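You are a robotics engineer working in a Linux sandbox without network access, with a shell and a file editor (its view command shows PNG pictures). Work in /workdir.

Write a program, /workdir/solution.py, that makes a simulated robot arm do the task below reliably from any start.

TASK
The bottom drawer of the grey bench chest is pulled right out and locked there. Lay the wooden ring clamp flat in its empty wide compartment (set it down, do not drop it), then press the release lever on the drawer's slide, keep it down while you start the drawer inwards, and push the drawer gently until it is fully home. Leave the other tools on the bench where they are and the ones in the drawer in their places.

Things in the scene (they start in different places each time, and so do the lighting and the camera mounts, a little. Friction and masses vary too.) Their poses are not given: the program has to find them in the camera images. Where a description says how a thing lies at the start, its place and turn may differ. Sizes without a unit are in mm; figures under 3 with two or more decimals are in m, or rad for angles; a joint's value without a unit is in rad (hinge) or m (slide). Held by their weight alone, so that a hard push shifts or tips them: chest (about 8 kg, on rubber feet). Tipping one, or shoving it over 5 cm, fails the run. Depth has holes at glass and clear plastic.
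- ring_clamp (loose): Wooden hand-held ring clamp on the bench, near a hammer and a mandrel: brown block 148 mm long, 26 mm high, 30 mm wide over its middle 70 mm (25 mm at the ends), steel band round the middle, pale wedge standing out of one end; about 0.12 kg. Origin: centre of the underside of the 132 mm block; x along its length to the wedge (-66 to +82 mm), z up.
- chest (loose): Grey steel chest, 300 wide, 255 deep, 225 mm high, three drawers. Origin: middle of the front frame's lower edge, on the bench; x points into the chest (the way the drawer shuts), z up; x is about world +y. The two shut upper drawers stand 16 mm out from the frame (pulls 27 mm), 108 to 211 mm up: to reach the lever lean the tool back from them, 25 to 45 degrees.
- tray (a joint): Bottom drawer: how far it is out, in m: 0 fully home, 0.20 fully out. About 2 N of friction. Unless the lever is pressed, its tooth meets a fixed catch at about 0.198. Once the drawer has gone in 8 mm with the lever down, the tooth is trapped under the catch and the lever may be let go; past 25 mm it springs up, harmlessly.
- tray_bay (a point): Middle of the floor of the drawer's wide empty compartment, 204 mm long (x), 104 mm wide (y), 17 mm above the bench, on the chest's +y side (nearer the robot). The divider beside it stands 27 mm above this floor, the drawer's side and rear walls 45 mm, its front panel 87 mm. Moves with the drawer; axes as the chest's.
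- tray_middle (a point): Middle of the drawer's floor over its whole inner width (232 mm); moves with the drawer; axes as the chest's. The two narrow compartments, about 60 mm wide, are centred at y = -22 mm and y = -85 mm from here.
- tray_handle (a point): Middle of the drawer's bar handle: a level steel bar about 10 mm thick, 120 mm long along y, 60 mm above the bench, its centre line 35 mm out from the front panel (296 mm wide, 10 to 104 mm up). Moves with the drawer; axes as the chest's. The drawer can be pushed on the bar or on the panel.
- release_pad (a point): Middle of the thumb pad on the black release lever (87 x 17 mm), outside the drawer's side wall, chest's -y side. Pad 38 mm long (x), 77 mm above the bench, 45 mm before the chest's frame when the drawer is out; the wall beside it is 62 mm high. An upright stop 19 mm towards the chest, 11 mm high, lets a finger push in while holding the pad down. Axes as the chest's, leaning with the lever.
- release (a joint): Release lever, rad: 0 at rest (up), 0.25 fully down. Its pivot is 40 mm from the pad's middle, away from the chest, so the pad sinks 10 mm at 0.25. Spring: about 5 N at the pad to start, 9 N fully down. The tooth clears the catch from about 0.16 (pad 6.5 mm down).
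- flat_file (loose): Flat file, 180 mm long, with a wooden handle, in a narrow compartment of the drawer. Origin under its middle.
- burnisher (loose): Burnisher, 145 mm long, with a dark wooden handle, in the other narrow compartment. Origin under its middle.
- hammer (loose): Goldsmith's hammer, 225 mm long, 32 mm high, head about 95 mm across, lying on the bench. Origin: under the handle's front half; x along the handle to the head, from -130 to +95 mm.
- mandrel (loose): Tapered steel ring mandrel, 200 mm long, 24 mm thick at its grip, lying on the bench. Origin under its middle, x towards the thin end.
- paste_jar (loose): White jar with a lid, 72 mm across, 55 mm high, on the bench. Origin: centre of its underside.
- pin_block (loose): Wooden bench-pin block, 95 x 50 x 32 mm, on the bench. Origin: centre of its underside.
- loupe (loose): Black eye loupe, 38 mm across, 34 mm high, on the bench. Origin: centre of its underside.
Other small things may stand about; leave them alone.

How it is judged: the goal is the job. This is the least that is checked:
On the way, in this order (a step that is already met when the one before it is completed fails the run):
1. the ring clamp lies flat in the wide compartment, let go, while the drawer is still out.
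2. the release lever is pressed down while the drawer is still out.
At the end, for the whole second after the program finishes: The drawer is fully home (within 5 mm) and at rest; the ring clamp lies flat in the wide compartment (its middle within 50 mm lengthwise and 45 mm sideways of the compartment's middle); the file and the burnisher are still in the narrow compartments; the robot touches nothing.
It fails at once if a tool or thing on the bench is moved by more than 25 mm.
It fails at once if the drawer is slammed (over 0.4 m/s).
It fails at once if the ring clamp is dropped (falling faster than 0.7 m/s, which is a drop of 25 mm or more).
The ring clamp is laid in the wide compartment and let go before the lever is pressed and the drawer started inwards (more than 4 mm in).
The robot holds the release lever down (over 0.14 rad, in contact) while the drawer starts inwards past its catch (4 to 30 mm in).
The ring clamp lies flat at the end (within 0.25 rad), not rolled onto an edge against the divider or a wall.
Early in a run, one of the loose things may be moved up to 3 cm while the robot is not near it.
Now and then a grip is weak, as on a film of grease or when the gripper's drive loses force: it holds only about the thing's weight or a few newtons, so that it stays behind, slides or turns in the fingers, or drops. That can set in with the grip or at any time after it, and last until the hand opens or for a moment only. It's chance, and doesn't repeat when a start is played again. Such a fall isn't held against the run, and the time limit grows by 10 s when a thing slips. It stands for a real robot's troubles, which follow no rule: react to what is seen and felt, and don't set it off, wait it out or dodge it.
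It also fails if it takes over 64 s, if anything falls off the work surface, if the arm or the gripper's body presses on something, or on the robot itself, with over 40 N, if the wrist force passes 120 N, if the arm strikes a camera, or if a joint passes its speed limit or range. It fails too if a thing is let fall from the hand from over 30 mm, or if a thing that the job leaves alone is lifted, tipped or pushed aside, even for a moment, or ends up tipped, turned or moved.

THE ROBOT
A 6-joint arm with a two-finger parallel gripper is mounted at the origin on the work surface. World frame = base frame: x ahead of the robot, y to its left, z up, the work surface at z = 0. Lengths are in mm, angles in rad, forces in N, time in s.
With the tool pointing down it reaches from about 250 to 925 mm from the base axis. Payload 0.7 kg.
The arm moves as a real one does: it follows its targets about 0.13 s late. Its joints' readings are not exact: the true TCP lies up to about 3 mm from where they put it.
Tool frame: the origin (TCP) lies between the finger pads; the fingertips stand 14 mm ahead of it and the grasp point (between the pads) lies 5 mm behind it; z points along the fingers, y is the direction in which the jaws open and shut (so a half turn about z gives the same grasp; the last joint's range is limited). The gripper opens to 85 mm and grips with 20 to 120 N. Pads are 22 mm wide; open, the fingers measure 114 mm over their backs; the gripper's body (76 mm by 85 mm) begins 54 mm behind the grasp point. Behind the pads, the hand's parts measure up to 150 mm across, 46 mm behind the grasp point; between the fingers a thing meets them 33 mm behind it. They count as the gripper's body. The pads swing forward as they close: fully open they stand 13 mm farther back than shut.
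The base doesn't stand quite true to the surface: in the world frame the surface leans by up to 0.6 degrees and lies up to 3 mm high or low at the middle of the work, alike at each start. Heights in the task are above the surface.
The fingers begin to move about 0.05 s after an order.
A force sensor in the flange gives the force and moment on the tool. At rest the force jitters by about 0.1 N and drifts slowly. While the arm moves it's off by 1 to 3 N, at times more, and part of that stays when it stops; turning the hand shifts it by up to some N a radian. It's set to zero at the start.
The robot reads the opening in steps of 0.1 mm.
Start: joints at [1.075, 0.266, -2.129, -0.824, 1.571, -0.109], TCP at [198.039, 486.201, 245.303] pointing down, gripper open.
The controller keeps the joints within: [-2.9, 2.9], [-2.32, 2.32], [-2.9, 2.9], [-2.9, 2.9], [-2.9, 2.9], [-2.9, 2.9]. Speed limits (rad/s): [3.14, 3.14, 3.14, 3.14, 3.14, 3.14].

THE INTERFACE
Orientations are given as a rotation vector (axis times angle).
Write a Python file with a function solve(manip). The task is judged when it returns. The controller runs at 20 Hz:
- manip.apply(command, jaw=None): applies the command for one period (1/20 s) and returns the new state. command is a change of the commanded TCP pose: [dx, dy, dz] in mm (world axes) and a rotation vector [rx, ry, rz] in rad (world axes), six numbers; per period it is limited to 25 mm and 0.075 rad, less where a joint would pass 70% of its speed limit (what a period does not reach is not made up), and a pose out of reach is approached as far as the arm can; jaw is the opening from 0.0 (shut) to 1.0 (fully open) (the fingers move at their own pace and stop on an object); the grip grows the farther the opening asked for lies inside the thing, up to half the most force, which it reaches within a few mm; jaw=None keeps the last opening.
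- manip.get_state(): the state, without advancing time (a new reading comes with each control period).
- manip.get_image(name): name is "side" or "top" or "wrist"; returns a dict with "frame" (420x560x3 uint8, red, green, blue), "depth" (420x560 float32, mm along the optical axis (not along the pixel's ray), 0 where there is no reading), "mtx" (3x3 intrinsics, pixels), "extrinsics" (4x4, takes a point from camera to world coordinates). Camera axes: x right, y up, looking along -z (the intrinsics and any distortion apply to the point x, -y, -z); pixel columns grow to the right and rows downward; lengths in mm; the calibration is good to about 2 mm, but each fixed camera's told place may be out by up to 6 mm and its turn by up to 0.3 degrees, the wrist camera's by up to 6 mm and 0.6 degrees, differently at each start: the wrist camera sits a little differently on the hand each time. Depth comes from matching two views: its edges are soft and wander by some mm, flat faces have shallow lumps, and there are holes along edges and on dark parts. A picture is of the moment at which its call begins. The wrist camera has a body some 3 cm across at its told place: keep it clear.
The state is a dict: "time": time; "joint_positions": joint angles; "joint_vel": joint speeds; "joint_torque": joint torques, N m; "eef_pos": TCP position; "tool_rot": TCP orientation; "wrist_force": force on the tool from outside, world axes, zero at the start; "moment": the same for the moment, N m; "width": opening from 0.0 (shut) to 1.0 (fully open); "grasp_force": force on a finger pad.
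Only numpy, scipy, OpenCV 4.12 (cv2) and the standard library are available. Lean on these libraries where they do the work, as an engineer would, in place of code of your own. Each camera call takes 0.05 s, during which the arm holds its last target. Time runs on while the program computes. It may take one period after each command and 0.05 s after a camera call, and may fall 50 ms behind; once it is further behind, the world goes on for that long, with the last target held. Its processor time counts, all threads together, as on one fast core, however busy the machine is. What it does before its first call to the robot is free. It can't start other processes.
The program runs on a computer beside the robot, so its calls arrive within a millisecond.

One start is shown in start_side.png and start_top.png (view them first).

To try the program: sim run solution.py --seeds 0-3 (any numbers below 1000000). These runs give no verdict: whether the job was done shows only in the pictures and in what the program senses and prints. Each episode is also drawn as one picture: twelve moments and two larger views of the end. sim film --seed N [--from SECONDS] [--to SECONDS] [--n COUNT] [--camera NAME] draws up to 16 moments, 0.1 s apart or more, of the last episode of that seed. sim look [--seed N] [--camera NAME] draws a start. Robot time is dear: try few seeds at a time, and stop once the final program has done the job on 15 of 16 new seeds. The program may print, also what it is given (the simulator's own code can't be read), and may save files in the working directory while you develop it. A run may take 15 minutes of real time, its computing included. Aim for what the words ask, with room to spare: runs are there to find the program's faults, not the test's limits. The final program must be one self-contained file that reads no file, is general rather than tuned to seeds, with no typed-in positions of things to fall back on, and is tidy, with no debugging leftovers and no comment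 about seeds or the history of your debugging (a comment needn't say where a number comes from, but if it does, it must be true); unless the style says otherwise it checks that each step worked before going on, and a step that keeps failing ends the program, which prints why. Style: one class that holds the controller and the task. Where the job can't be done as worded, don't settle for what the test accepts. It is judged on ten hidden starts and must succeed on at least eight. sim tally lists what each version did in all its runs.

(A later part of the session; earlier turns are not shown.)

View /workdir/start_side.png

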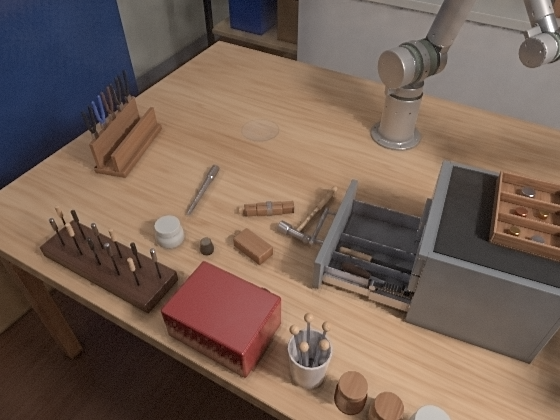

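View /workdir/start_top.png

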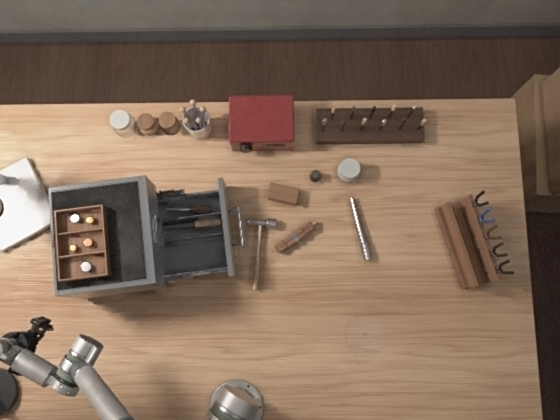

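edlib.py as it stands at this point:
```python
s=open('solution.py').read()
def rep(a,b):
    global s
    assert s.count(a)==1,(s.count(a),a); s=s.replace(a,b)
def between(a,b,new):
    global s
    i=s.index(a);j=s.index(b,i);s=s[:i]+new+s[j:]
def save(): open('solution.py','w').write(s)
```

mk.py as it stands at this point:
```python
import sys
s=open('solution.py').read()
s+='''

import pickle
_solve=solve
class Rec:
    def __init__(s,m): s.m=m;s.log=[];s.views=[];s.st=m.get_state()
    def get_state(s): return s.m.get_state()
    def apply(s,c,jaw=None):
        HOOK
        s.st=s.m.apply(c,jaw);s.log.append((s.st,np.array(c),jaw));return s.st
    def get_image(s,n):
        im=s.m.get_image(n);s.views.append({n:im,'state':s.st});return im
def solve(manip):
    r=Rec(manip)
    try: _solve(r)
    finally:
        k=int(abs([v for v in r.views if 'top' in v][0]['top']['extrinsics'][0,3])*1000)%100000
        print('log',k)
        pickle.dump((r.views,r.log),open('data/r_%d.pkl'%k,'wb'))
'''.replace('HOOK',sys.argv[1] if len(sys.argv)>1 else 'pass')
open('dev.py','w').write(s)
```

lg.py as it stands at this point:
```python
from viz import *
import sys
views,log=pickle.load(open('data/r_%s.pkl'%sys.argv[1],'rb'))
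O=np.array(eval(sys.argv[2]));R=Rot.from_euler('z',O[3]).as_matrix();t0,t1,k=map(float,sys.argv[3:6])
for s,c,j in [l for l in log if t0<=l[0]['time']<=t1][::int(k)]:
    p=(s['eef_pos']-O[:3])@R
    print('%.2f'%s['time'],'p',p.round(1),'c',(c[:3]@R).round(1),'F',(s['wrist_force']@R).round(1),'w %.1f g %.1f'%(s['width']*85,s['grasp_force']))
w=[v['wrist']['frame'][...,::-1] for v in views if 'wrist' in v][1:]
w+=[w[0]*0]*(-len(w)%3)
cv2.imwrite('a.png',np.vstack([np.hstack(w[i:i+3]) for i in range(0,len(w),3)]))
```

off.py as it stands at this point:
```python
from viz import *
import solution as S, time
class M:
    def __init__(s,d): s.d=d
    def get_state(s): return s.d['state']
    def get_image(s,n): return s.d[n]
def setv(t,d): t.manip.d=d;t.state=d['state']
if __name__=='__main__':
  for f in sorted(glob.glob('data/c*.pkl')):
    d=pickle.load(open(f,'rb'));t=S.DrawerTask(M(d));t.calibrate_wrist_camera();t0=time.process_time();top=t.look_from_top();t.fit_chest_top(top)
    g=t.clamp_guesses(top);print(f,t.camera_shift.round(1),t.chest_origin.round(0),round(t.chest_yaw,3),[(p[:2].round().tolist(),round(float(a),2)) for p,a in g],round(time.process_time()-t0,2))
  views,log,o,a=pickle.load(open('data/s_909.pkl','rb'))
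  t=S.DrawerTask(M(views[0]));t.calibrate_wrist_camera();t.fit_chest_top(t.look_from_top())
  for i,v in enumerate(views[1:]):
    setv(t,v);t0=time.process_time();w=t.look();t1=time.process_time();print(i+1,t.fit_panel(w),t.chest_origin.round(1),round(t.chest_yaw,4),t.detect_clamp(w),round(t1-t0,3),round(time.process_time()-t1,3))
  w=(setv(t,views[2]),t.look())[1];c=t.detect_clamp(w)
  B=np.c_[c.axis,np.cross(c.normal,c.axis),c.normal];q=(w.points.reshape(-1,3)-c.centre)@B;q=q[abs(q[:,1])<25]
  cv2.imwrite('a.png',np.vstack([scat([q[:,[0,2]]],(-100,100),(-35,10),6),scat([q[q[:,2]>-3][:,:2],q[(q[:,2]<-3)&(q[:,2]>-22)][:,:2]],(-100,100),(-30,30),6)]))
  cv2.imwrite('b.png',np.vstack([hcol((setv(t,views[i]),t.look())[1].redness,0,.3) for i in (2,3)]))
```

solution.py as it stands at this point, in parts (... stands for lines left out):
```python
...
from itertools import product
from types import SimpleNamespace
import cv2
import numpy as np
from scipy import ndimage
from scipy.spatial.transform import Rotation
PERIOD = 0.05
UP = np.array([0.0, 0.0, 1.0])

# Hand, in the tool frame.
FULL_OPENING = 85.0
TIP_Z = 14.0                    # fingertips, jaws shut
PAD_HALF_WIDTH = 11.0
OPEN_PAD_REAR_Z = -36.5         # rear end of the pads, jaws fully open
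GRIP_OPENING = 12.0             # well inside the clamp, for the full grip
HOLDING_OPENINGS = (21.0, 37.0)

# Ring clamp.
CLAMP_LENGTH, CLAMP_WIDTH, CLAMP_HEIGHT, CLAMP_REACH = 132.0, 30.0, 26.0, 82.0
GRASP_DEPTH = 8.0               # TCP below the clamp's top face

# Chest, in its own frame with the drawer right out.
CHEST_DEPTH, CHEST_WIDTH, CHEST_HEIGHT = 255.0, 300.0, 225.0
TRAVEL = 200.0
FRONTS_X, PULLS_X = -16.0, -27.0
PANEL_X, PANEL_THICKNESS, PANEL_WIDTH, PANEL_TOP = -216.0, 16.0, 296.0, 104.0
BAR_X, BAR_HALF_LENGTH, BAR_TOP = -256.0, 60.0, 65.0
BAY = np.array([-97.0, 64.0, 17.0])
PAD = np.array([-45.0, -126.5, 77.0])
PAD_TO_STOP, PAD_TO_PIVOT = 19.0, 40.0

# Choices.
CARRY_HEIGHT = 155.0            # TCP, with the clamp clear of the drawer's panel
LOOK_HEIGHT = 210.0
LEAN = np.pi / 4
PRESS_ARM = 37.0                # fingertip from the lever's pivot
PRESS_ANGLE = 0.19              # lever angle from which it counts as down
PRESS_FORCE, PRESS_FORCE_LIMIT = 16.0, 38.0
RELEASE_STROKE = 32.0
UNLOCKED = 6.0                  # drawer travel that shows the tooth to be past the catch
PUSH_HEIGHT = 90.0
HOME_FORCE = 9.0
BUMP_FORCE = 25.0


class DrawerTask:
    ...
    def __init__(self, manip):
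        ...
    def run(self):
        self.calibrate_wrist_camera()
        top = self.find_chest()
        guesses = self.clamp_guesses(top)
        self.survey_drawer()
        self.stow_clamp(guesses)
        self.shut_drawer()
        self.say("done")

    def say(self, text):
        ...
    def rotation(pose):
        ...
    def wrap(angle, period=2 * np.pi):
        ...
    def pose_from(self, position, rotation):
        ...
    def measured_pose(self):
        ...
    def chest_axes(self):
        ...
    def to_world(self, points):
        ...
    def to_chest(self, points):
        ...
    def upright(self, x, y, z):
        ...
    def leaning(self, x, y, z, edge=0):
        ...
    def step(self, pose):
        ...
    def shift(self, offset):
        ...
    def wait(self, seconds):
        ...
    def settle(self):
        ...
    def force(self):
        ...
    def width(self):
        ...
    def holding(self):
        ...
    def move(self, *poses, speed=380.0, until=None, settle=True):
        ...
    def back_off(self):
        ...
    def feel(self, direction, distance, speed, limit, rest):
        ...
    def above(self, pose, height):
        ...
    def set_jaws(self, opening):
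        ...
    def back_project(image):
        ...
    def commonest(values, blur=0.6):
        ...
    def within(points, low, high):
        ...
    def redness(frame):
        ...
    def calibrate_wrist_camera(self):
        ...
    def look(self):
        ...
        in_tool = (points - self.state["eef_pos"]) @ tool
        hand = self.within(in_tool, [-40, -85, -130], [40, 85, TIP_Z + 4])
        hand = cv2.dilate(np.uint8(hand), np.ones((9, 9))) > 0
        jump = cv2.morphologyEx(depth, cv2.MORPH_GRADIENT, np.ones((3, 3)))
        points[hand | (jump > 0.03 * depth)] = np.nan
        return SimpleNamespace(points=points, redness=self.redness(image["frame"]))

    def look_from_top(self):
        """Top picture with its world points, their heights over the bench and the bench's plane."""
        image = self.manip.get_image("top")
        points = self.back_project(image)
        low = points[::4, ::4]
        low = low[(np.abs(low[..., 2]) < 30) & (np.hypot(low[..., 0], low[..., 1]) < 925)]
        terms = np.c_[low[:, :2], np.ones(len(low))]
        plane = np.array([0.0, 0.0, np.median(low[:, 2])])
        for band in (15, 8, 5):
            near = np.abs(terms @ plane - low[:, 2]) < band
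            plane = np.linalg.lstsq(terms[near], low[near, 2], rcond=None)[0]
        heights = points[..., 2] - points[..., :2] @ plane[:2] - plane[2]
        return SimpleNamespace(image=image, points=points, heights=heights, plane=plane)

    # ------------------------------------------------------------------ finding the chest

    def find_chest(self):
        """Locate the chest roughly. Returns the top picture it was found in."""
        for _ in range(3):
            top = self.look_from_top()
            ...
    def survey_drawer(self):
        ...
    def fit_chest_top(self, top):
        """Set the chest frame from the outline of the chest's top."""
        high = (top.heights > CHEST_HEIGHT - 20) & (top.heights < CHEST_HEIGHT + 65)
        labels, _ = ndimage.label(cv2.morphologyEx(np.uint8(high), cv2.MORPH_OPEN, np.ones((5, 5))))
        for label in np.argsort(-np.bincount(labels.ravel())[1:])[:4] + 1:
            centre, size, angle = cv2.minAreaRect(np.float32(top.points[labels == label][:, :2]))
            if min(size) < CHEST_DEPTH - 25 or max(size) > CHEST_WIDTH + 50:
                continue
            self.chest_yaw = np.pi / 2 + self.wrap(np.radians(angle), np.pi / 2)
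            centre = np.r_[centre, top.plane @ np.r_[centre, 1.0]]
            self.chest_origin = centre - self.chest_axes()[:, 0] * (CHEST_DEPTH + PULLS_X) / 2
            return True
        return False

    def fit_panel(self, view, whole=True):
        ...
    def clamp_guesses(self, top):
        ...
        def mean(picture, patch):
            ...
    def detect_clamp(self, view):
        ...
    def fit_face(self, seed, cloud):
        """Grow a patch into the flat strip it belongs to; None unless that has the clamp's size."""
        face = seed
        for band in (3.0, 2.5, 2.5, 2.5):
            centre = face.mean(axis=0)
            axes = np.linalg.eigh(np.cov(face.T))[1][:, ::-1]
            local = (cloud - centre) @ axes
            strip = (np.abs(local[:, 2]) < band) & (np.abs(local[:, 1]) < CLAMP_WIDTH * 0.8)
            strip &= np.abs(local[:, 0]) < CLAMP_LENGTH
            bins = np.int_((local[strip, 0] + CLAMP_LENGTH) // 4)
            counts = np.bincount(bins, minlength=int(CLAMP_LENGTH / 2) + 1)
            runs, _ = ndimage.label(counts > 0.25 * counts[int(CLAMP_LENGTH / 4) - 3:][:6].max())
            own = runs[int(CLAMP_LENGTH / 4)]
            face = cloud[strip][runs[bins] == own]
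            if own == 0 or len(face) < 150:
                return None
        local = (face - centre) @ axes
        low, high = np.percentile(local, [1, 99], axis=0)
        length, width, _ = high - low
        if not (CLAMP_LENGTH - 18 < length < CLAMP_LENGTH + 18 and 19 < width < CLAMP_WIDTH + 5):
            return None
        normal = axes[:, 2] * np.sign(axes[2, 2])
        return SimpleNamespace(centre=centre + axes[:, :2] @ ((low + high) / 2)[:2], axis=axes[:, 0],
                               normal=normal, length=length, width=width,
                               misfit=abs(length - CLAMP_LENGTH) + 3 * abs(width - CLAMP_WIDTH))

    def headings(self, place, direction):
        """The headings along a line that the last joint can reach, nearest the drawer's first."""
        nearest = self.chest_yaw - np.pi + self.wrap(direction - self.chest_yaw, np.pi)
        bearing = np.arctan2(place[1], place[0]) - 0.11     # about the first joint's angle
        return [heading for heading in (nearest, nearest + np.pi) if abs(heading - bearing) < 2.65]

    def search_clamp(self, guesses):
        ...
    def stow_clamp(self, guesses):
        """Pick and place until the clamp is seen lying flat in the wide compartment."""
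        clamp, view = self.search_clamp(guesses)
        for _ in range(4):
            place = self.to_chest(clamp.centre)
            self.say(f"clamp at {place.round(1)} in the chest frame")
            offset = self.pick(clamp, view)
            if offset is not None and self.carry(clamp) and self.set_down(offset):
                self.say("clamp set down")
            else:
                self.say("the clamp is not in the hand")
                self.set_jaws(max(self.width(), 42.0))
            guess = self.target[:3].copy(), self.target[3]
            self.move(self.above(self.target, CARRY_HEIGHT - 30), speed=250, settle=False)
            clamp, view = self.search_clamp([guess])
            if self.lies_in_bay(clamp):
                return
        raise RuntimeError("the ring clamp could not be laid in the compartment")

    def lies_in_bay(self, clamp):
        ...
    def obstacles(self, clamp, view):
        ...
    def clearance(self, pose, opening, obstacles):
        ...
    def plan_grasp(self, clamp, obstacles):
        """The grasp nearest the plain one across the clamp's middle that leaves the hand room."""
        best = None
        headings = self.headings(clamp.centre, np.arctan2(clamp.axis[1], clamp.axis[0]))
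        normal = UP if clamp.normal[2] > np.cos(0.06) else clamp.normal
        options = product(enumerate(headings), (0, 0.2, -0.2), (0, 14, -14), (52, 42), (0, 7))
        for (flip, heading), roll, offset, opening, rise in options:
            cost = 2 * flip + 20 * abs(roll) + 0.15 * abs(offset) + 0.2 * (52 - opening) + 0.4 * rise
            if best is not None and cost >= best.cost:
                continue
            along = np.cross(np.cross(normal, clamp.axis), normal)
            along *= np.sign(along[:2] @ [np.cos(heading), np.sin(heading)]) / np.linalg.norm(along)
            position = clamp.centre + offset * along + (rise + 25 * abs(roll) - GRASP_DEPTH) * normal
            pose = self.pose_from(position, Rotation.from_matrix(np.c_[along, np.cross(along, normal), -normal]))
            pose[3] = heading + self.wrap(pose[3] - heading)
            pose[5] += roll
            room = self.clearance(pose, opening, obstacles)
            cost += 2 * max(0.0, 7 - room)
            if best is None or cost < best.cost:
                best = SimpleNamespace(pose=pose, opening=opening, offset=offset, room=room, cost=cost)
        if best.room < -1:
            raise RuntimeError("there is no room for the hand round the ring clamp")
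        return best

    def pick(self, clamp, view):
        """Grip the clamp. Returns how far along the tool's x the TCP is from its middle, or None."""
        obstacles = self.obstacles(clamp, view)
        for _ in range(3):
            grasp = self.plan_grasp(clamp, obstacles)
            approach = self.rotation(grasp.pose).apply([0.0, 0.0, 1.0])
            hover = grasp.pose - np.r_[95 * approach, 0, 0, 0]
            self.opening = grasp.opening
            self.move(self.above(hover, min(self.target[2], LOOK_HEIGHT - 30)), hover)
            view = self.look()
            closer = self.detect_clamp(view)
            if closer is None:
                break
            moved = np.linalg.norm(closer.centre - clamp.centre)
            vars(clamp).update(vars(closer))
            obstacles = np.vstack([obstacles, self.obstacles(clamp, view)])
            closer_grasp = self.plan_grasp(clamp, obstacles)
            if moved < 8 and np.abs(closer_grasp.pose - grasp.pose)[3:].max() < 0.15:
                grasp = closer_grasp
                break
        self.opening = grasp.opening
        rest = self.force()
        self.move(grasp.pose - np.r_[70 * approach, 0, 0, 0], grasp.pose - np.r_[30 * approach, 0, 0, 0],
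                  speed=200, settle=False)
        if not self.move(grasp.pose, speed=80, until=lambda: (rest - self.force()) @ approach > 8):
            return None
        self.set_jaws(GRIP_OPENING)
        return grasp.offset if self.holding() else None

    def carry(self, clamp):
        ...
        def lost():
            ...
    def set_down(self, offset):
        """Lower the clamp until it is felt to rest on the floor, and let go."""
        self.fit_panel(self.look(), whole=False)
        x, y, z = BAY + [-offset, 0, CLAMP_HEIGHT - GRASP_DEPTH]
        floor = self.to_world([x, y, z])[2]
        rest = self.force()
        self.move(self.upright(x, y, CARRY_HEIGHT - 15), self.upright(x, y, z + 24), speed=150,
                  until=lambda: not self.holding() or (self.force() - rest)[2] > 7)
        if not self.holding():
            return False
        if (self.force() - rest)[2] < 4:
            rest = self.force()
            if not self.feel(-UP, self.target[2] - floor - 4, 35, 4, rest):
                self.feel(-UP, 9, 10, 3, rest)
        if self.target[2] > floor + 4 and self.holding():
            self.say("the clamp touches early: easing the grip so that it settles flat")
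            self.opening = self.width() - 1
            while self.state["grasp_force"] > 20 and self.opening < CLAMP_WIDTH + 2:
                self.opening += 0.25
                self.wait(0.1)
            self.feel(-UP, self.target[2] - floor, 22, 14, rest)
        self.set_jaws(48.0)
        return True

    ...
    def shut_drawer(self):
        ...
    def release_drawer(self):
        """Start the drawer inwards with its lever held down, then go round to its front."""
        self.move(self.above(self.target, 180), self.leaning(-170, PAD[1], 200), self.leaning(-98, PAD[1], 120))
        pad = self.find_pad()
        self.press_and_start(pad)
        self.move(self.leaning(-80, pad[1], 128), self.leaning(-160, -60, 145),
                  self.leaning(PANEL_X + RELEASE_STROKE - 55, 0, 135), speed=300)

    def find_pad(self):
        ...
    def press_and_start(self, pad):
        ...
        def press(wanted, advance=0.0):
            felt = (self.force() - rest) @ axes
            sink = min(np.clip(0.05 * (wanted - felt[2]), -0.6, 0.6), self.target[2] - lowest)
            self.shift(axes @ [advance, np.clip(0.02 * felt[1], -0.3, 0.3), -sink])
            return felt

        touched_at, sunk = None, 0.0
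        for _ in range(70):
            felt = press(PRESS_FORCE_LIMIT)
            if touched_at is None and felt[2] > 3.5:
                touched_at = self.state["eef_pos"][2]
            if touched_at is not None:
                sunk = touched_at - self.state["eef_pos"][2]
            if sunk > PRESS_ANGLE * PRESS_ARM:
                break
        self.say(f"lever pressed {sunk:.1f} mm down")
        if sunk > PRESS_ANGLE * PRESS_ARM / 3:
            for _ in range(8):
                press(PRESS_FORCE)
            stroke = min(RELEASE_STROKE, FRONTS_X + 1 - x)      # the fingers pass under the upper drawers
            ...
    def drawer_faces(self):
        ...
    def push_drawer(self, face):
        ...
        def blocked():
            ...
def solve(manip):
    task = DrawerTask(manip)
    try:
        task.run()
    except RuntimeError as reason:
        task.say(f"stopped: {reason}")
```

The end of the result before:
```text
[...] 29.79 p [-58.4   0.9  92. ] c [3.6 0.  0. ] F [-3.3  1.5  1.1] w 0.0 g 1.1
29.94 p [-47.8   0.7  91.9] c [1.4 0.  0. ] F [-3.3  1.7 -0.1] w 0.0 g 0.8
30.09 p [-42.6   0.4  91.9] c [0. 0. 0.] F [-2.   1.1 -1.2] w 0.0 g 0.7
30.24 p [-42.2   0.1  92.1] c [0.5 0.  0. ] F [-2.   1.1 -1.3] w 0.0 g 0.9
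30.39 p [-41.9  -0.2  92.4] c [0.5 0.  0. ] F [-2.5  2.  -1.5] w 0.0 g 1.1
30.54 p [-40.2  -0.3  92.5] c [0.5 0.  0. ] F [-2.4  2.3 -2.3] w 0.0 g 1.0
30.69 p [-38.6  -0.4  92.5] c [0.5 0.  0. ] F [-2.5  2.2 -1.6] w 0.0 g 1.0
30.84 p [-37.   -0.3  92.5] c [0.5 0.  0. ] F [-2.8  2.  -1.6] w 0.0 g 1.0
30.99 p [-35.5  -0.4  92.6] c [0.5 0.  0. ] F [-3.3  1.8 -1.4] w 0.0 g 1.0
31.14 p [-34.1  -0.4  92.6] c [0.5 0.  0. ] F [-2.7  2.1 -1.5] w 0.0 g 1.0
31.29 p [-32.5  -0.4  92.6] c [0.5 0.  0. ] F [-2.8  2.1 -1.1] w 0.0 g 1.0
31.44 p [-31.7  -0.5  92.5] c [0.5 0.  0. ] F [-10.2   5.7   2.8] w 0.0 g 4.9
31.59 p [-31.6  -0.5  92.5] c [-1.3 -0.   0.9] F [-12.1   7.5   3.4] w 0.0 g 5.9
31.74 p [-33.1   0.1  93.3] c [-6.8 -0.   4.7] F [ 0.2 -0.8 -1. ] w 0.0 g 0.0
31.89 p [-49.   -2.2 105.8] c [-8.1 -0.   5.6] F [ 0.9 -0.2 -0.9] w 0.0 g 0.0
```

```bash
cd /workdir; python3 - <<'E'
from edlib import *
rep("PRESS_ARM = 37.0 ","PRESS_ARM = 34.0 ")
rep("RELEASE_STROKE = 32.0","RELEASE_STROKE = 37.0")
rep("FRONTS_X + 1 - x","FRONTS_X + 3 - x")
rep("PANEL_X + RELEASE_STROKE - 55","PANEL_X - 25")
save()
E
python3 mk.py; sim run dev.py --seeds 13,14,21,35 2>&1 | grep -v drawn; sim run dev.py --seeds 24,27,32,39 | grep -v drawn; sim tally | tail -2
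```

```text
seed 13: ran (33.47 s, 0.12 s of it while the program computed)
  peaks (forces smoothed over 0.04 s; joint_speed as a share of its limit): {'wrist_N': 28.58, 'joint_speed': 0.58}
  printed:
      3.1 s  chest at [578.6 218.1   2.1], yaw 1.448
      4.2 s  clamp at [-361.6   59.4   25.8] in the chest frame
     12.8 s  clamp set down
     20.7 s  lever pressed 6.7 mm down
     25.3 s  drawer 168.1 mm out
     32.1 s  drawer -0.8 mm out
     32.1 s  done
    log 4745
seed 14: ran (33.18 s, 0.13 s of it while the program computed)
  peaks (forces smoothed over 0.04 s; joint_speed as a share of its limit): {'wrist_N': 24.32, 'joint_speed': 0.62}
  printed:
      2.9 s  chest at [531.  226.7   1.5], yaw 1.655
      4.1 s  clamp at [-367.3   71.1   25.7] in the chest frame
     12.6 s  clamp set down
     20.3 s  lever pressed 6.5 mm down
     24.9 s  drawer 169.0 mm out
     31.8 s  drawer -0.3 mm out
     31.8 s  done
    log 1595
seed 21: ran (6.37 s, 0.12 s of it while the program computed)
  peaks (forces smoothed over 0.04 s; joint_speed as a share of its limit): {'wrist_N': 1.54, 'joint_speed': 0.3}
  printed:
      5.1 s  stopped: the drawer's front panel is not where the top camera puts it
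    log 2264
seed 35: ran (40.45 s, 0.1 s of it while the program computed)
  peaks (forces smoothed over 0.04 s; joint_speed as a share of its limit): {'wrist_N': 24.21, 'joint_speed': 0.61}
  printed:
      2.9 s  chest at [482.4 130.3   2.8], yaw 1.685
      4.5 s  clamp at [-513.3   -3.7   25. ] in the chest frame
      8.1 s  the clamp is not in the hand
     10.1 s  clamp at [-525.6   -7.6   24.8] in the chest frame
     17.9 s  the clamp touches early: easing the grip so that it settles flat
     19.9 s  clamp set down
     27.7 s  lever pressed 6.6 mm down
     32.3 s  drawer 169.0 mm out
     39.1 s  drawer -0.0 mm out
     39.1 s  done
    log 97339
4 run
seed 24: ran (34.39 s, 0.09 s of it while the program computed)
  peaks (forces smoothed over 0.04 s; joint_speed as a share of its limit): {'wrist_N': 24.87, 'joint_speed': 0.6}
  printed:
      3.0 s  chest at [566.8 201.    1.6], yaw 1.561
      4.4 s  clamp at [-508.9   72.2   25.4] in the chest frame
     13.7 s  clamp set down
     21.4 s  lever pressed 6.6 mm down
     26.1 s  drawer 167.6 mm out
     33.0 s  drawer -0.3 mm out
     33.0 s  done
    log 92446
seed 27: ran (34.3 s, 0.1 s of it while the program computed)
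  peaks (forces smoothed over 0.04 s; joint_speed as a share of its limit): {'wrist_N': 26.96, 'joint_speed': 0.6}
  printed:
      3.0 s  chest at [503.8 247.8   3.7], yaw 1.510
      4.4 s  clamp at [-439.  -107.8   25.1] in the chest frame
     13.5 s  clamp set down
     21.3 s  lever pressed 6.5 mm down
     26.0 s  drawer 167.3 mm out
     33.0 s  drawer -0.4 mm out
     33.0 s  done
    log 81393
seed 32: ran (34.15 s, 0.1 s of it while the program computed)
  peaks (forces smoothed over 0.04 s; joint_speed as a share of its limit): {'wrist_N': 26.96, 'joint_speed': 0.61}
  printed:
      2.9 s  chest at [552.9 249.4   3.7], yaw 1.664
      4.5 s  clamp at [-319.9  100.1   26. ] in the chest frame
     13.6 s  clamp set down
     21.4 s  lever pressed 6.8 mm down
     26.0 s  drawer 169.3 mm out
     32.8 s  drawer -0.2 mm out
     32.8 s  done
    log 96076
seed 39: ran (34.67 s, 0.12 s of it while the program computed)
  peaks (forces smoothed over 0.04 s; joint_speed as a share of its limit): {'wrist_N': 27.52, 'joint_speed': 0.61}
  printed:
      3.1 s  chest at [574.1 154.8   2.7], yaw 1.504
      4.6 s  clamp at [-510.2  -69.7   25. ] in the chest frame
     14.0 s  clamp set down
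     21.8 s  lever pressed 6.8 mm down
     26.5 s  drawer 170.9 mm out
     33.3 s  drawer 0.1 mm out
     33.3 s  done
    log 87002
4 run
version 6, dev.py: 8 runs, on seeds 13-14,21,24,27,32,35,39; peak wrist force 29 N, highest fall 0 mm, largest shift of a thing to be left alone 0 mm
The program as it stands hasn't run.
```

```bash
cd /workdir; python3 lg.py 97339 "[482.4,130.3,2.8,1.685]" 6.5 8.2 2;echo; python3 lg.py 97339 "[482.4,130.3,2.8,1.685]" 12 20 3; cp a.png b.png
cat > v6.py <<'E'
from off import *
views,log=pickle.load(open('data/r_2264.pkl','rb'))
t=S.DrawerTask(M(views[0]));t.calibrate_wrist_camera();setv(t,views[1]);top=t.look_from_top();t.fit_chest_top(top);print(t.chest_origin,t.chest_yaw)
cv2.imwrite('a.png',np.vstack([np.hstack([top.image['frame'][...,::-1],hcol(top.heights,0,300)]),np.hstack([views[2]['wrist']['frame'][...,::-1],views[4]['wrist']['frame'][...,::-1]])]))
setv(t,views[2]);p=t.to_chest(t.look().points).reshape(-1,3);p=p[abs(p[:,2]-104)<8]
cv2.imwrite('c.png',scat([p[:,[1,0]]],(-200,200),(-280,-140),3))
E
python3 v6.py
```

View /workdir/a.png

View /workdir/b.png

View /workdir/c.png

```text
6.50 p [-505.2   -2.1   50. ] c [-0.6 -0.2 -3.1] F [ 3.4 -0.5  1.4] w 42.1 g 0.0
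6.60 p [-507.    -2.2   45.7] c [-0.7 -0.2 -3.7] F [ 2.7 -0.8 -0.1] w 42.1 g 0.0
6.70 p [-508.5   -2.3   38.4] c [-0.7 -0.2 -3.5] F [ 2.6 -0.7 -1.2] w 42.1 g 0.0
6.80 p [-509.9   -2.4   30.6] c [-0.4 -0.1 -2.3] F [ 4.6 -0.6 -0.5] w 42.1 g 0.0
6.90 p [-510.9   -2.5   24.6] c [-0.1 -0.  -0.6] F [ 3.  -0.5 -0.9] w 42.1 g 0.0
7.00 p [-511.4   -2.7   22. ] c [0. 0. 0.] F [ 3.2 -0.3  0.1] w 42.1 g 0.0
7.10 p [-511.7   -2.9   21.9] c [0. 0. 0.] F [ 2.6 -0.7  0.7] w 42.1 g 0.0
7.20 p [-511.7   -3.    22. ] c [0. 0. 0.] F [ 3.2 -0.8  0. ] w 36.1 g 0.0
7.30 p [-512.2   -3.5   22.6] c [0. 0. 0.] F [ 2.8 -0.7  2.1] w 29.7 g 57.5
7.40 p [-512.2   -3.5   22.6] c [0.  0.  0.1] F [ 2.7 -0.9  2. ] w 29.7 g 57.3
7.50 p [-512.1   -3.5   22.5] c [0.  0.  1.5] F [ 2.8 -0.8 -2.3] w 29.4 g 20.2
7.60 p [-511.7   -3.1   22.1] c [0.  0.  3.2] F [ 2.7 -1.2 -2.1] w 29.7 g 7.5
7.70 p [-511.9   -3.4   26.3] c [0.  0.  2.5] F [ 2.7 -1.3 -1.3] w 29.7 g 6.6
7.80 p [-513.    -4.4   34.1] c [0.  0.  0.6] F [ 2.4 -0.8  0.2] w 29.7 g 4.6
7.90 p [-512.9   -4.4   38.2] c [0. 0. 0.] F [ 3.3 -1.  -0.5] w 28.1 g 0.0
8.00 p [-512.3   -3.7   38.6] c [0. 0. 0.] F [ 3.4 -0.3 -1.2] w 12.9 g 0.0
8.10 p [-512.    -3.4   38.6] c [0. 0. 0.] F [ 3.  -0.5 -1.2] w 12.0 g 0.0
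8.20 p [-511.9   -3.3   38.6] c [0. 0. 0.] F [ 3.  -0.1 -1.2] w 17.9 g 0.0

12.00 p [-522.2    8.2   50.7] c [-0.4 -0.1 -2.3] F [ 2.6 -1.4 -0.3] w 42.1 g 0.0
12.15 p [-523.9    7.3   45.7] c [-0.7 -0.2 -3.7] F [ 3.1 -0.6 -0. ] w 42.1 g 0.0
12.30 p [-525.8    6.9   34.4] c [-0.6 -0.2 -3.1] F [ 3.8 -1.2 -0. ] w 42.1 g 0.0
12.45 p [-527.3    6.6   24.6] c [-0.1 -0.  -0.6] F [ 3.2  0.2 -0.3] w 42.1 g 0.0
12.60 p [-527.9    6.3   21.8] c [0. 0. 0.] F [ 2.5 -0.9  0.2] w 42.1 g 0.0
12.75 p [-528.1    6.1   22. ] c [0. 0. 0.] F [ 2.7 -0.8  0.4] w 36.1 g 0.0
12.90 p [-528.6    5.7   22.6] c [0. 0. 0.] F [ 3.2 -0.8  2.3] w 29.7 g 57.3
13.05 p [-528.6    5.7   22.6] c [0.  0.  1.5] F [ 3.2 -0.7  2.3] w 29.7 g 57.3
13.20 p [-528.     6.2   23.3] c [0.  0.  3.2] F [ 3.1 -0.1 -2.2] w 29.7 g 57.2
13.35 p [-529.2    5.1   33.7] c [0.  0.  0.6] F [ 3.2 -0.3 -1.5] w 29.7 g 57.2
13.50 p [-528.9    5.4   38.3] c [0.  0.  0.5] F [ 2.3 -1.1 -1.4] w 29.7 g 57.2
13.65 p [-528.     6.3   40.1] c [0.  0.  8.1] F [ 3.4 -1.  -2.3] w 29.7 g 57.2
13.80 p [-527.5    6.7   60.1] c [ 0.  0. 13.] F [ 3.1 -0.1 -2.8] w 29.7 g 57.2
13.95 p [-527.9    6.4   97.8] c [ 0.5  0.1 12.6] F [ 2.5 -1.9 -2.7] w 29.7 g 57.3
14.10 p [-525.5    7.5  135. ] c [8.5 1.8 4.9] F [ 0.2 -1.2 -0.7] w 29.7 g 57.3
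14.25 p [-507.4   13.6  155.1] c [13.6  2.9  0. ] F [ 1.7 -0.2 -1.8] w 29.7 g 57.3
14.40 p [-468.3   22.9  155.4] c [13.6  2.9  0. ] F [2.6 0.4 0.2] w 29.7 g 57.2
14.55 p [-427.5   31.2  155.2] c [13.6  2.9  0. ] F [ 2.2  1.1 -3.2] w 29.7 g 57.3
14.70 p [-386.7   39.3  155.6] c [13.6  2.9  0. ] F [ 4.5  1.3 -1.7] w 29.7 g 57.3
14.85 p [-346.3   47.   156.3] c [13.6  2.9  0. ] F [ 1.4  0.2 -2.7] w 29.7 g 57.3
15.00 p [-304.9   55.   156.4] c [13.5  2.4  0. ] F [ 0.3 -0.5 -1.1] w 29.7 g 57.3
15.15 p [-264.4   61.7  156.5] c [12.9  0.5  0. ] F [ 2.8  0.5 -0.7] w 29.7 g 57.3
15.30 p [-224.8   64.7  155.7] c [12.8  0.   0. ] F [ 2.9  0.5 -1.6] w 29.7 g 57.3
15.45 p [-186.4   64.7  155.6] c [12.3  0.   0. ] F [1.4 0.7 0.7] w 29.7 g 57.3
15.60 p [-150.8   64.6  155.6] c [4.8 0.  0. ] F [5.1 0.3 0.6] w 29.7 g 57.3
15.75 p [-132.6   64.4  155.7] c [0. 0. 0.] F [ 3.   0.7 -1.1] w 29.7 g 57.3
15.90 p [-129.5   64.   155.9] c [0. 0. 0.] F [ 1.9  0.6 -0.6] w 29.7 g 57.3
16.10 p [-128.5   63.8  156. ] c [ 0.7  0.  -0.6] F [ 1.6  0.7 -0.9] w 29.7 g 57.3
16.25 p [-125.8   63.2  155.8] c [ 3.5  0.2 -3.3] F [ 3.2  0.8 -0.1] w 29.7 g 57.3
16.40 p [-116.9   63.8  146.4] c [ 1.7  0.1 -6. ] F [ 3.3  0.9 -0.8] w 29.7 g 57.3
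16.55 p [-112.2   63.7  129.8] c [ 0.   0.  -7.4] F [-4.2  1.2  2.3] w 29.7 g 57.5
16.70 p [-111.7   63.6  108.2] c [ 0.   0.  -7.4] F [1.4 0.2 0.3] w 29.7 g 57.2
16.85 p [-110.5   64.4   85.4] c [ 0.   0.  -6.2] F [ 2.3 -0.2 -1.5] w 29.7 g 57.2
17.00 p [-110.3   65.    66.5] c [ 0.   0.  -1.2] F [ 2.2 -0.8 -2.9] w 29.7 g 57.2
17.15 p [-110.1   65.2   59.9] c [0. 0. 0.] F [ 2.4  0.3 -1. ] w 29.7 g 57.2
17.30 p [-110.1   64.7   60. ] c [ 0.   0.  -1.7] F [ 2.   0.4 -1.2] w 29.7 g 57.2
17.45 p [-110.1   64.3   57.4] c [ 0.   0.  -1.7] F [ 2.7  1.1 -0.3] w 29.7 g 57.2
17.60 p [-110.    64.7   51.7] c [ 0.   0.  -1.7] F [ 2.1  0.5 -1.5] w 29.7 g 57.2
17.75 p [-109.9   65.1   46.3] c [ 0.   0.  -1.7] F [ 2.9  0.7 -0.6] w 29.7 g 57.2
17.90 p [-109.9   65.1   41.6] c [0. 0. 0.] F [ 2.9  3.4 12.4] w 29.7 g 58.1
18.05 p [-110.    64.1   41.4] c [0. 0. 0.] F [ 3.2  2.8 13.9] w 29.7 g 58.0
18.20 p [-110.    64.1   41.5] c [0. 0. 0.] F [ 2.6 -1.4 11.1] w 29.7 g 57.5
18.35 p [-110.    64.2   41.5] c [0. 0. 0.] F [ 2.5 -1.3 10.9] w 30.0 g 52.1
18.50 p [-110.    64.2   41.5] c [0. 0. 0.] F [ 2.6 -1.3 10. ] w 30.1 g 46.4
18.65 p [-110.    64.2   41.4] c [0. 0. 0.] F [ 2.3 -1.4  9.6] w 30.6 g 35.6
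18.80 p [-110.    64.3   41.4] c [0. 0. 0.] F [ 2.2 -1.4  9.9] w 30.8 g 30.4
18.95 p [-110.    64.3   41.3] c [0. 0. 0.] F [ 2.2 -1.7  9.2] w 31.3 g 20.8
19.10 p [-109.9   64.3   41.3] c [ 0.  0. -1.] F [ 2.  -1.4  8.7] w 31.6 g 16.4
19.25 p [-110.    64.3   41.2] c [ 0.  0. -1.] F [ 2.9  1.6 12.5] w 31.6 g 16.8
19.40 p [-109.7   65.3   37.8] c [ 0.  0. -1.] F [ 2.5  0.4 -0.6] w 31.4 g 0.0
19.55 p [-109.6   65.9   34.9] c [0. 0. 0.] F [ 2.1  0.9 -0.3] w 31.4 g 0.0
19.70 p [-109.6   65.9   34.9] c [0. 0. 0.] F [2.4 1.  0.2] w 44.6 g 0.0
19.85 p [-109.6   65.9   34.9] c [0. 0. 0.] F [2.3 0.9 0.3] w 48.0 g 0.0
20.00 p [-109.4   65.8   34.9] c [0.  0.  1.8] F [ 2.5  0.7 -0.3] w 48.0 g 0.0
[547.49105712 277.77030008  19.0004986 ] 1.522199362697294
```

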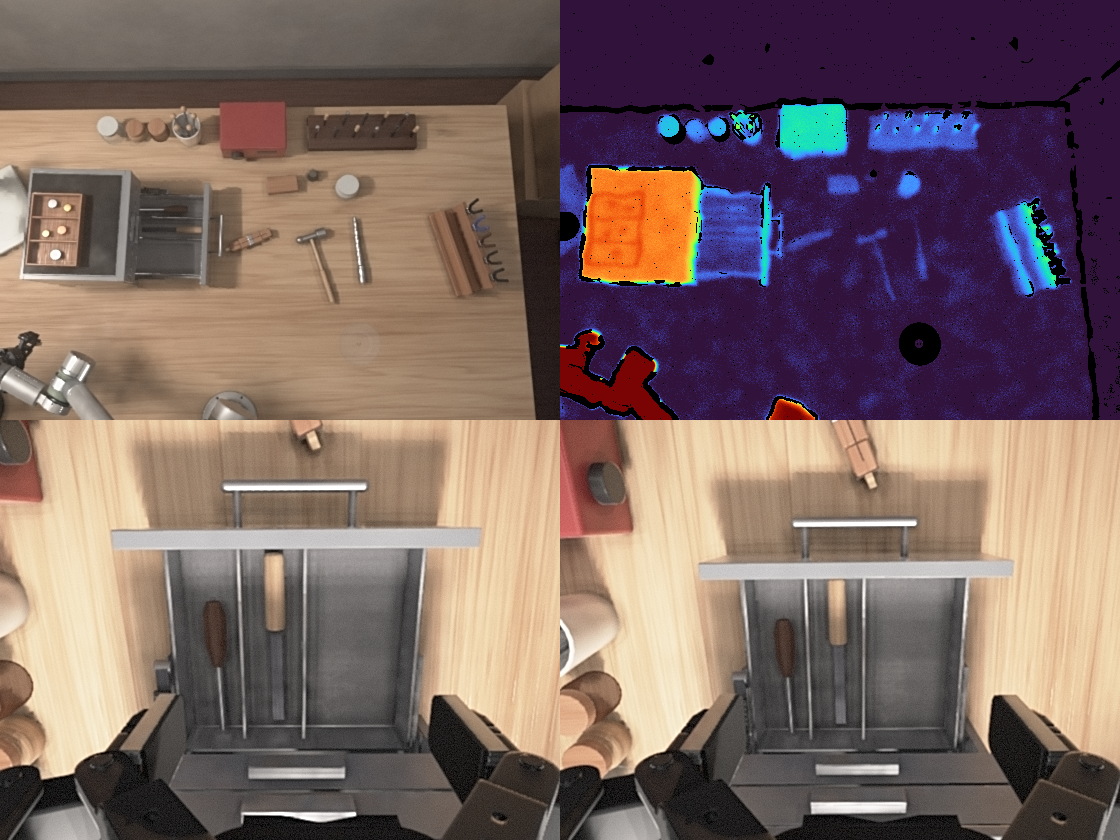

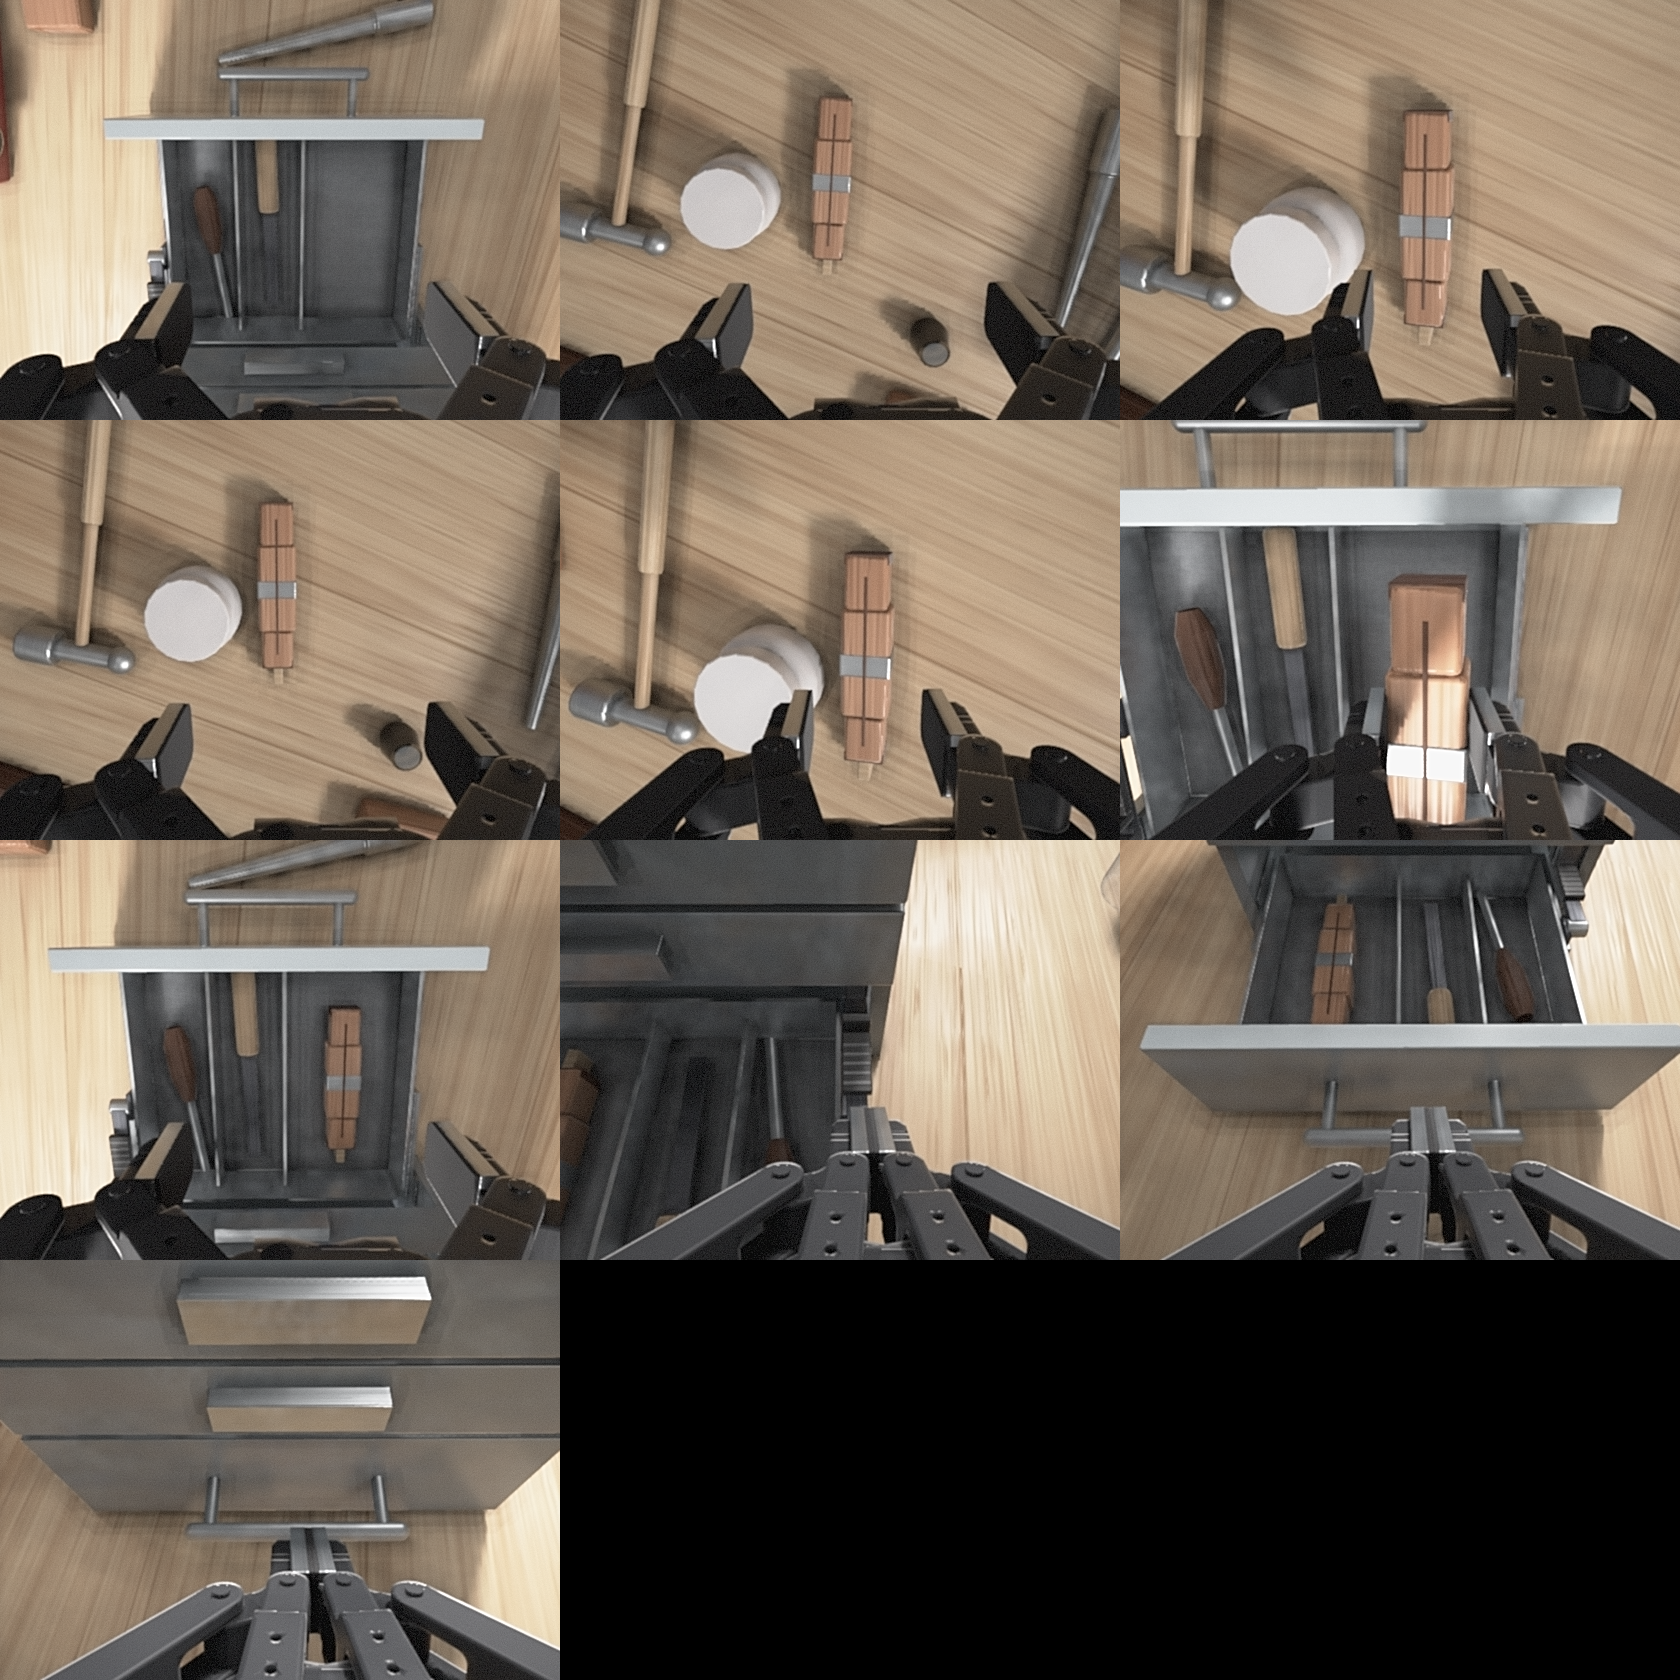

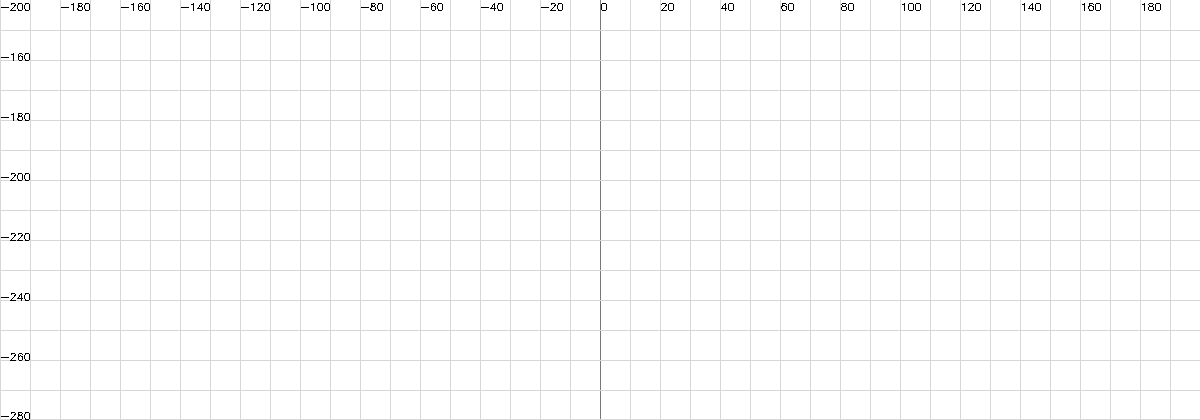

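```bash
cd /workdir; python3 - <<'E'
from edlib import *
between("    def look_from_top","    # ----",'''    def look_from_top(self):
        """Top picture with its world points and their heights over the bench."""
        image = self.manip.get_image("top")
        points = self.back_project(image)
        low = points[::4, ::4]
        low = low[(np.abs(low[..., 2]) < 60) & (np.hypot(low[..., 0], low[..., 1]) < 925)]
        terms = np.c_[low[:, :2], np.ones(len(low))]
        plane = np.array([0.0, 0.0, np.median(low[:, 2])])
        for band in (15, 8, 5):
            near = np.abs(terms @ plane - low[:, 2]) < band
            plane = np.linalg.lstsq(terms[near], low[near, 2], rcond=None)[0]
        heights = points[..., 2] - points[..., :2] @ plane[:2] - plane[2]
        return SimpleNamespace(image=image, points=points, heights=heights)

''')
rep('''            centre = np.r_[centre, top.plane @ np.r_[centre, 1.0]]
            self.chest_origin = centre - ''','''            self.chest_origin = np.r_[centre, 0.0] - ''')
rep("CLAMP_LENGTH, CLAMP_WIDTH, CLAMP_HEIGHT, CLAMP_REACH = 132.0, 30.0, 26.0, 82.0","CLAMP_LENGTH, CLAMP_WIDTH, CLAMP_HEIGHT = 132.0, 30.0, 26.0\nCLAMP_REACH = 82.0              # from the block's middle to the wedge's end")
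rep("HOLDING_OPENINGS = (21.0, 37.0)","HOLDING_OPENINGS = (21.0, 37.0)\nFIRM_GRIP = 30.0")
between("        normal = axes[:, 2] * np.sign","    def headings",'''        centre = centre + axes[:, :2] @ ((low + high) / 2)[:2]
        axis, normal = axes[:, 0], axes[:, 2] * np.sign(axes[2, 2])
        local = (cloud - centre) @ np.c_[axis, np.cross(normal, axis), normal]
        ahead, behind = (self.within(local * [sign, 1, 1], [CLAMP_LENGTH / 2 + 4, -8, -14],
                                     [CLAMP_REACH, 8, 0]).sum() for sign in (1, -1))
        wedge = int(ahead > 2 * behind + 5) - int(behind > 2 * ahead + 5)       # 0: cannot tell
        spare = (CLAMP_REACH - CLAMP_LENGTH / 2) / 2
        return SimpleNamespace(centre=centre, axis=axis, normal=normal,
                               span_middle=centre + wedge * spare * axis,
                               half_span=CLAMP_REACH - abs(wedge) * spare,
                               misfit=abs(length - CLAMP_LENGTH) + 3 * abs(width - CLAMP_WIDTH))

''')
rep("cost = 2 * flip + 20 * abs(roll)","cost = 2 * flip + 35 * abs(roll)")
rep("opening=opening, offset=offset, room=room, cost=cost)","opening=opening, room=room, cost=cost, clamp=clamp)")
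between("        for _ in range(4):\n            place","            guess = ",'''        for _ in range(4):
            self.say(f"clamp at {self.to_chest(clamp.centre).round(1)} in the chest frame")
            grasp = self.pick(clamp, view)
            if grasp is not None and self.carry(grasp) and self.set_down(grasp):
                self.say("clamp set down")
            else:
                self.say("the grip has failed")
                self.set_jaws(max(self.width(), 42.0))
''')
rep('''"""Grip the clamp. Returns how far along the tool's x the TCP is from its middle, or None."""''','''"""Grip the clamp, after a second look from close by. Returns the grasp, or None."""''')
rep('''            vars(clamp).update(vars(closer))
''','''            clamp = closer
''')
rep("return grasp.offset if self.holding() else None","return grasp if self.holding() else None")
between("    def carry","        if not self.holding():\n            return False",'''    def carry(self, grasp):
        """Lift the clamp, out from under the handle or the upper drawers, and bring it over the
        compartment. Returns False if it is lost, or was put back because the grip went weak."""
        clamp = grasp.clamp
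        middle, axis = self.to_chest(clamp.span_middle), clamp.axis @ self.chest_axes()
        spine = middle + np.linspace(-clamp.half_span, clamp.half_span, 21)[:, None] * axis
        margin = 6 + CLAMP_WIDTH / 2 * abs(axis[1])
        if middle[0] > PANEL_X:
            rise, overlap = 55, spine[:, 0].max() + margin - PULLS_X
            route = []
        else:
            by_bar = spine[np.abs(spine[:, 1]) < BAR_HALF_LENGTH + CLAMP_WIDTH, 0]
            rise, overlap = 16, np.max(by_bar, initial=-np.inf) + margin - BAR_X
            route = [self.upright(BAR_X, BAY[1], CARRY_HEIGHT)]
        lifted = grasp.pose + np.r_[rise * UP, 0, 0, 0]
        clear = lifted - np.r_[np.clip(overlap, 0, 45) * self.chest_axes()[:, 0], 0, 0, 0]

        def in_trouble():
            weak = self.state["grasp_force"] < FIRM_GRIP
            return not self.holding() or (weak and np.linalg.norm(self.target[:2] - clear[:2]) < 50)

        if self.move(lifted, clear, speed=90, until=in_trouble, settle=False):
            if self.move(self.above(clear, CARRY_HEIGHT), *route, self.upright(-128, BAY[1], CARRY_HEIGHT),
                         speed=280, until=in_trouble):
                return True
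            self.lower(np.r_[clear[:2], self.target[2], clear[3:]], clear, speed=200)
        self.lower(np.r_[lifted[:2], self.target[2], lifted[3:]], grasp.pose, speed=50)
        return False

    def lower(self, *poses, speed):
        """Take the clamp through the poses. Returns False if it touches down or is lost first."""
        rest = self.force()
        return self.holding() and self.move(
            *poses, speed=speed, until=lambda: not self.holding() or (self.force() - rest)[2] > 6)

    def set_down(self, grasp):
        """Lower the clamp between the panel and the upper drawers until it is felt to rest on the
        floor, and let go."""
        self.fit_panel(self.look(), whole=False)
        ahead, _, below = self.rotation(grasp.pose).inv().apply(grasp.clamp.span_middle - grasp.pose[:3])
        x, y = (PANEL_X + PANEL_THICKNESS + FRONTS_X) / 2 + ahead, BAY[1]
        z = BAY[2] + CLAMP_HEIGHT + below
        floor = self.to_world([x, y, z])[2]
        rest = self.force()
        self.lower(self.upright(x, y, CARRY_HEIGHT - 8), self.upright(x, y, z + 24), speed=150)
''')
save()
E
python3 mk.py; sim run dev.py --seeds 21 | grep -v drawn
cat > mkdrop.py <<'E'
import subprocess,sys
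# injected drop: opens the jaws for a moment at a chosen place of the first carry
subprocess.run(['python3','mk.py','''jaw=drop(s,jaw)'''])
s=open('dev.py').read()
s=s.replace("task = DrawerTask(manip)","task = manip.task = DrawerTask(manip)").replace("        self.shut_drawer()\n","")
s+='''
def drop(r,jaw):
    t=r.task
    if t.chest_origin is None: return jaw
    if not hasattr(r,'n'): r.n=0;r.k=int(abs(r.views[1]['top']['extrinsics'][0,3])*1000)%%100000
    p=t.to_chest(r.st['eef_pos'])
    X=%s[r.k]
    if r.n==0 and t.holding() and r.st['grasp_force']>30 and p[2]>100 and p[0]>X: r.n=1;print('inject',r.st['time'],p.round())
    if 0<r.n<4: r.n+=1;return 35/85
    return jaw
'''%sys.argv[1]
open('dev.py','w').write(s)
E
python3 mkdrop.py "{87909:-350,70445:-290,81885:-240,94916:-170}"; sim run dev.py --seeds 0-3
```

```text
seed 21: ran (33.25 s, 0.05 s of it while the program computed)
  peaks (forces smoothed over 0.04 s; joint_speed as a share of its limit): {'wrist_N': 29.69, 'joint_speed': 0.58}
  printed:
      3.0 s  chest at [543.5 270.8   3.1], yaw 1.528
      4.1 s  clamp at [-362.6  -12.7   25.9] in the chest frame
     12.7 s  clamp set down
     20.4 s  lever pressed 6.8 mm down
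     25.1 s  drawer 168.9 mm out
     31.9 s  drawer -0.2 mm out
     31.9 s  done
    log 2264
1 run
seed 0: ran (32.75 s, 0.1 s of it while the program computed)
  peaks (forces smoothed over 0.04 s; joint_speed as a share of its limit): {'wrist_N': 8.85, 'joint_speed': 0.36}
  printed:
      3.0 s  chest at [515.  204.1   2.3], yaw 1.520
      4.6 s  clamp at [-393.3    9.1   25.9] in the chest frame
    inject 9.15 [-350.   29.  156.]
      9.8 s  the grip has failed
     11.5 s  clamp at [-375.    -2.7   26.7] in the chest frame
     18.7 s  the grip has failed
     20.8 s  clamp at [-380.1    1.8   25.6] in the chest frame
     29.7 s  clamp set down
     31.4 s  done
    log 87909
seed 1: ran (18.36 s, 0.31 s of it while the program computed)
  peaks (forces smoothed over 0.04 s; joint_speed as a share of its limit): {'wrist_N': 4.49, 'joint_speed': 0.38}
  printed:
      2.9 s  chest at [495.5 199.8   1.9], yaw 1.682
      4.2 s  clamp at [-427.3    9.5   25.5] in the chest frame
    inject 9.075 [-287.   55.  156.]
      9.7 s  the grip has failed
     16.9 s  stopped: the ring clamp cannot be found
    log 70445
seed 2: ran (19.78 s, 0.18 s of it while the program computed)
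  peaks (forces smoothed over 0.04 s; joint_speed as a share of its limit): {'wrist_N': 5.73, 'joint_speed': 0.49}
  printed:
      3.0 s  chest at [577.8 181.3   2.3], yaw 1.440
      4.5 s  clamp at [-447.8   22.4   25.5] in the chest frame
    inject 9.5 [-238.   63.  156.]
     10.2 s  the grip has failed
     18.3 s  stopped: the ring clamp cannot be found
    log 81885
seed 3: ran (13.45 s)
  peaks (forces smoothed over 0.04 s; joint_speed as a share of its limit): {'wrist_N': 5.15, 'joint_speed': 0.5}
  printed:
      2.9 s  chest at [523.6 147.6   2.3], yaw 1.579
      4.3 s  clamp at [-333.5  -79.6   25.7] in the chest frame
    inject 9.85 [-161.   64.  156.]
     10.2 s  the grip has failed
     12.1 s  done
    log 94916
seed 0 drawn, picture: /workdir/pics/film_26_0.png
seed 1 drawn, picture: /workdir/pics/film_26_1.png
seed 2 drawn, picture: /workdir/pics/film_26_2.png
seed 3 drawn, picture: /workdir/pics/film_26_3.png
4 run
```

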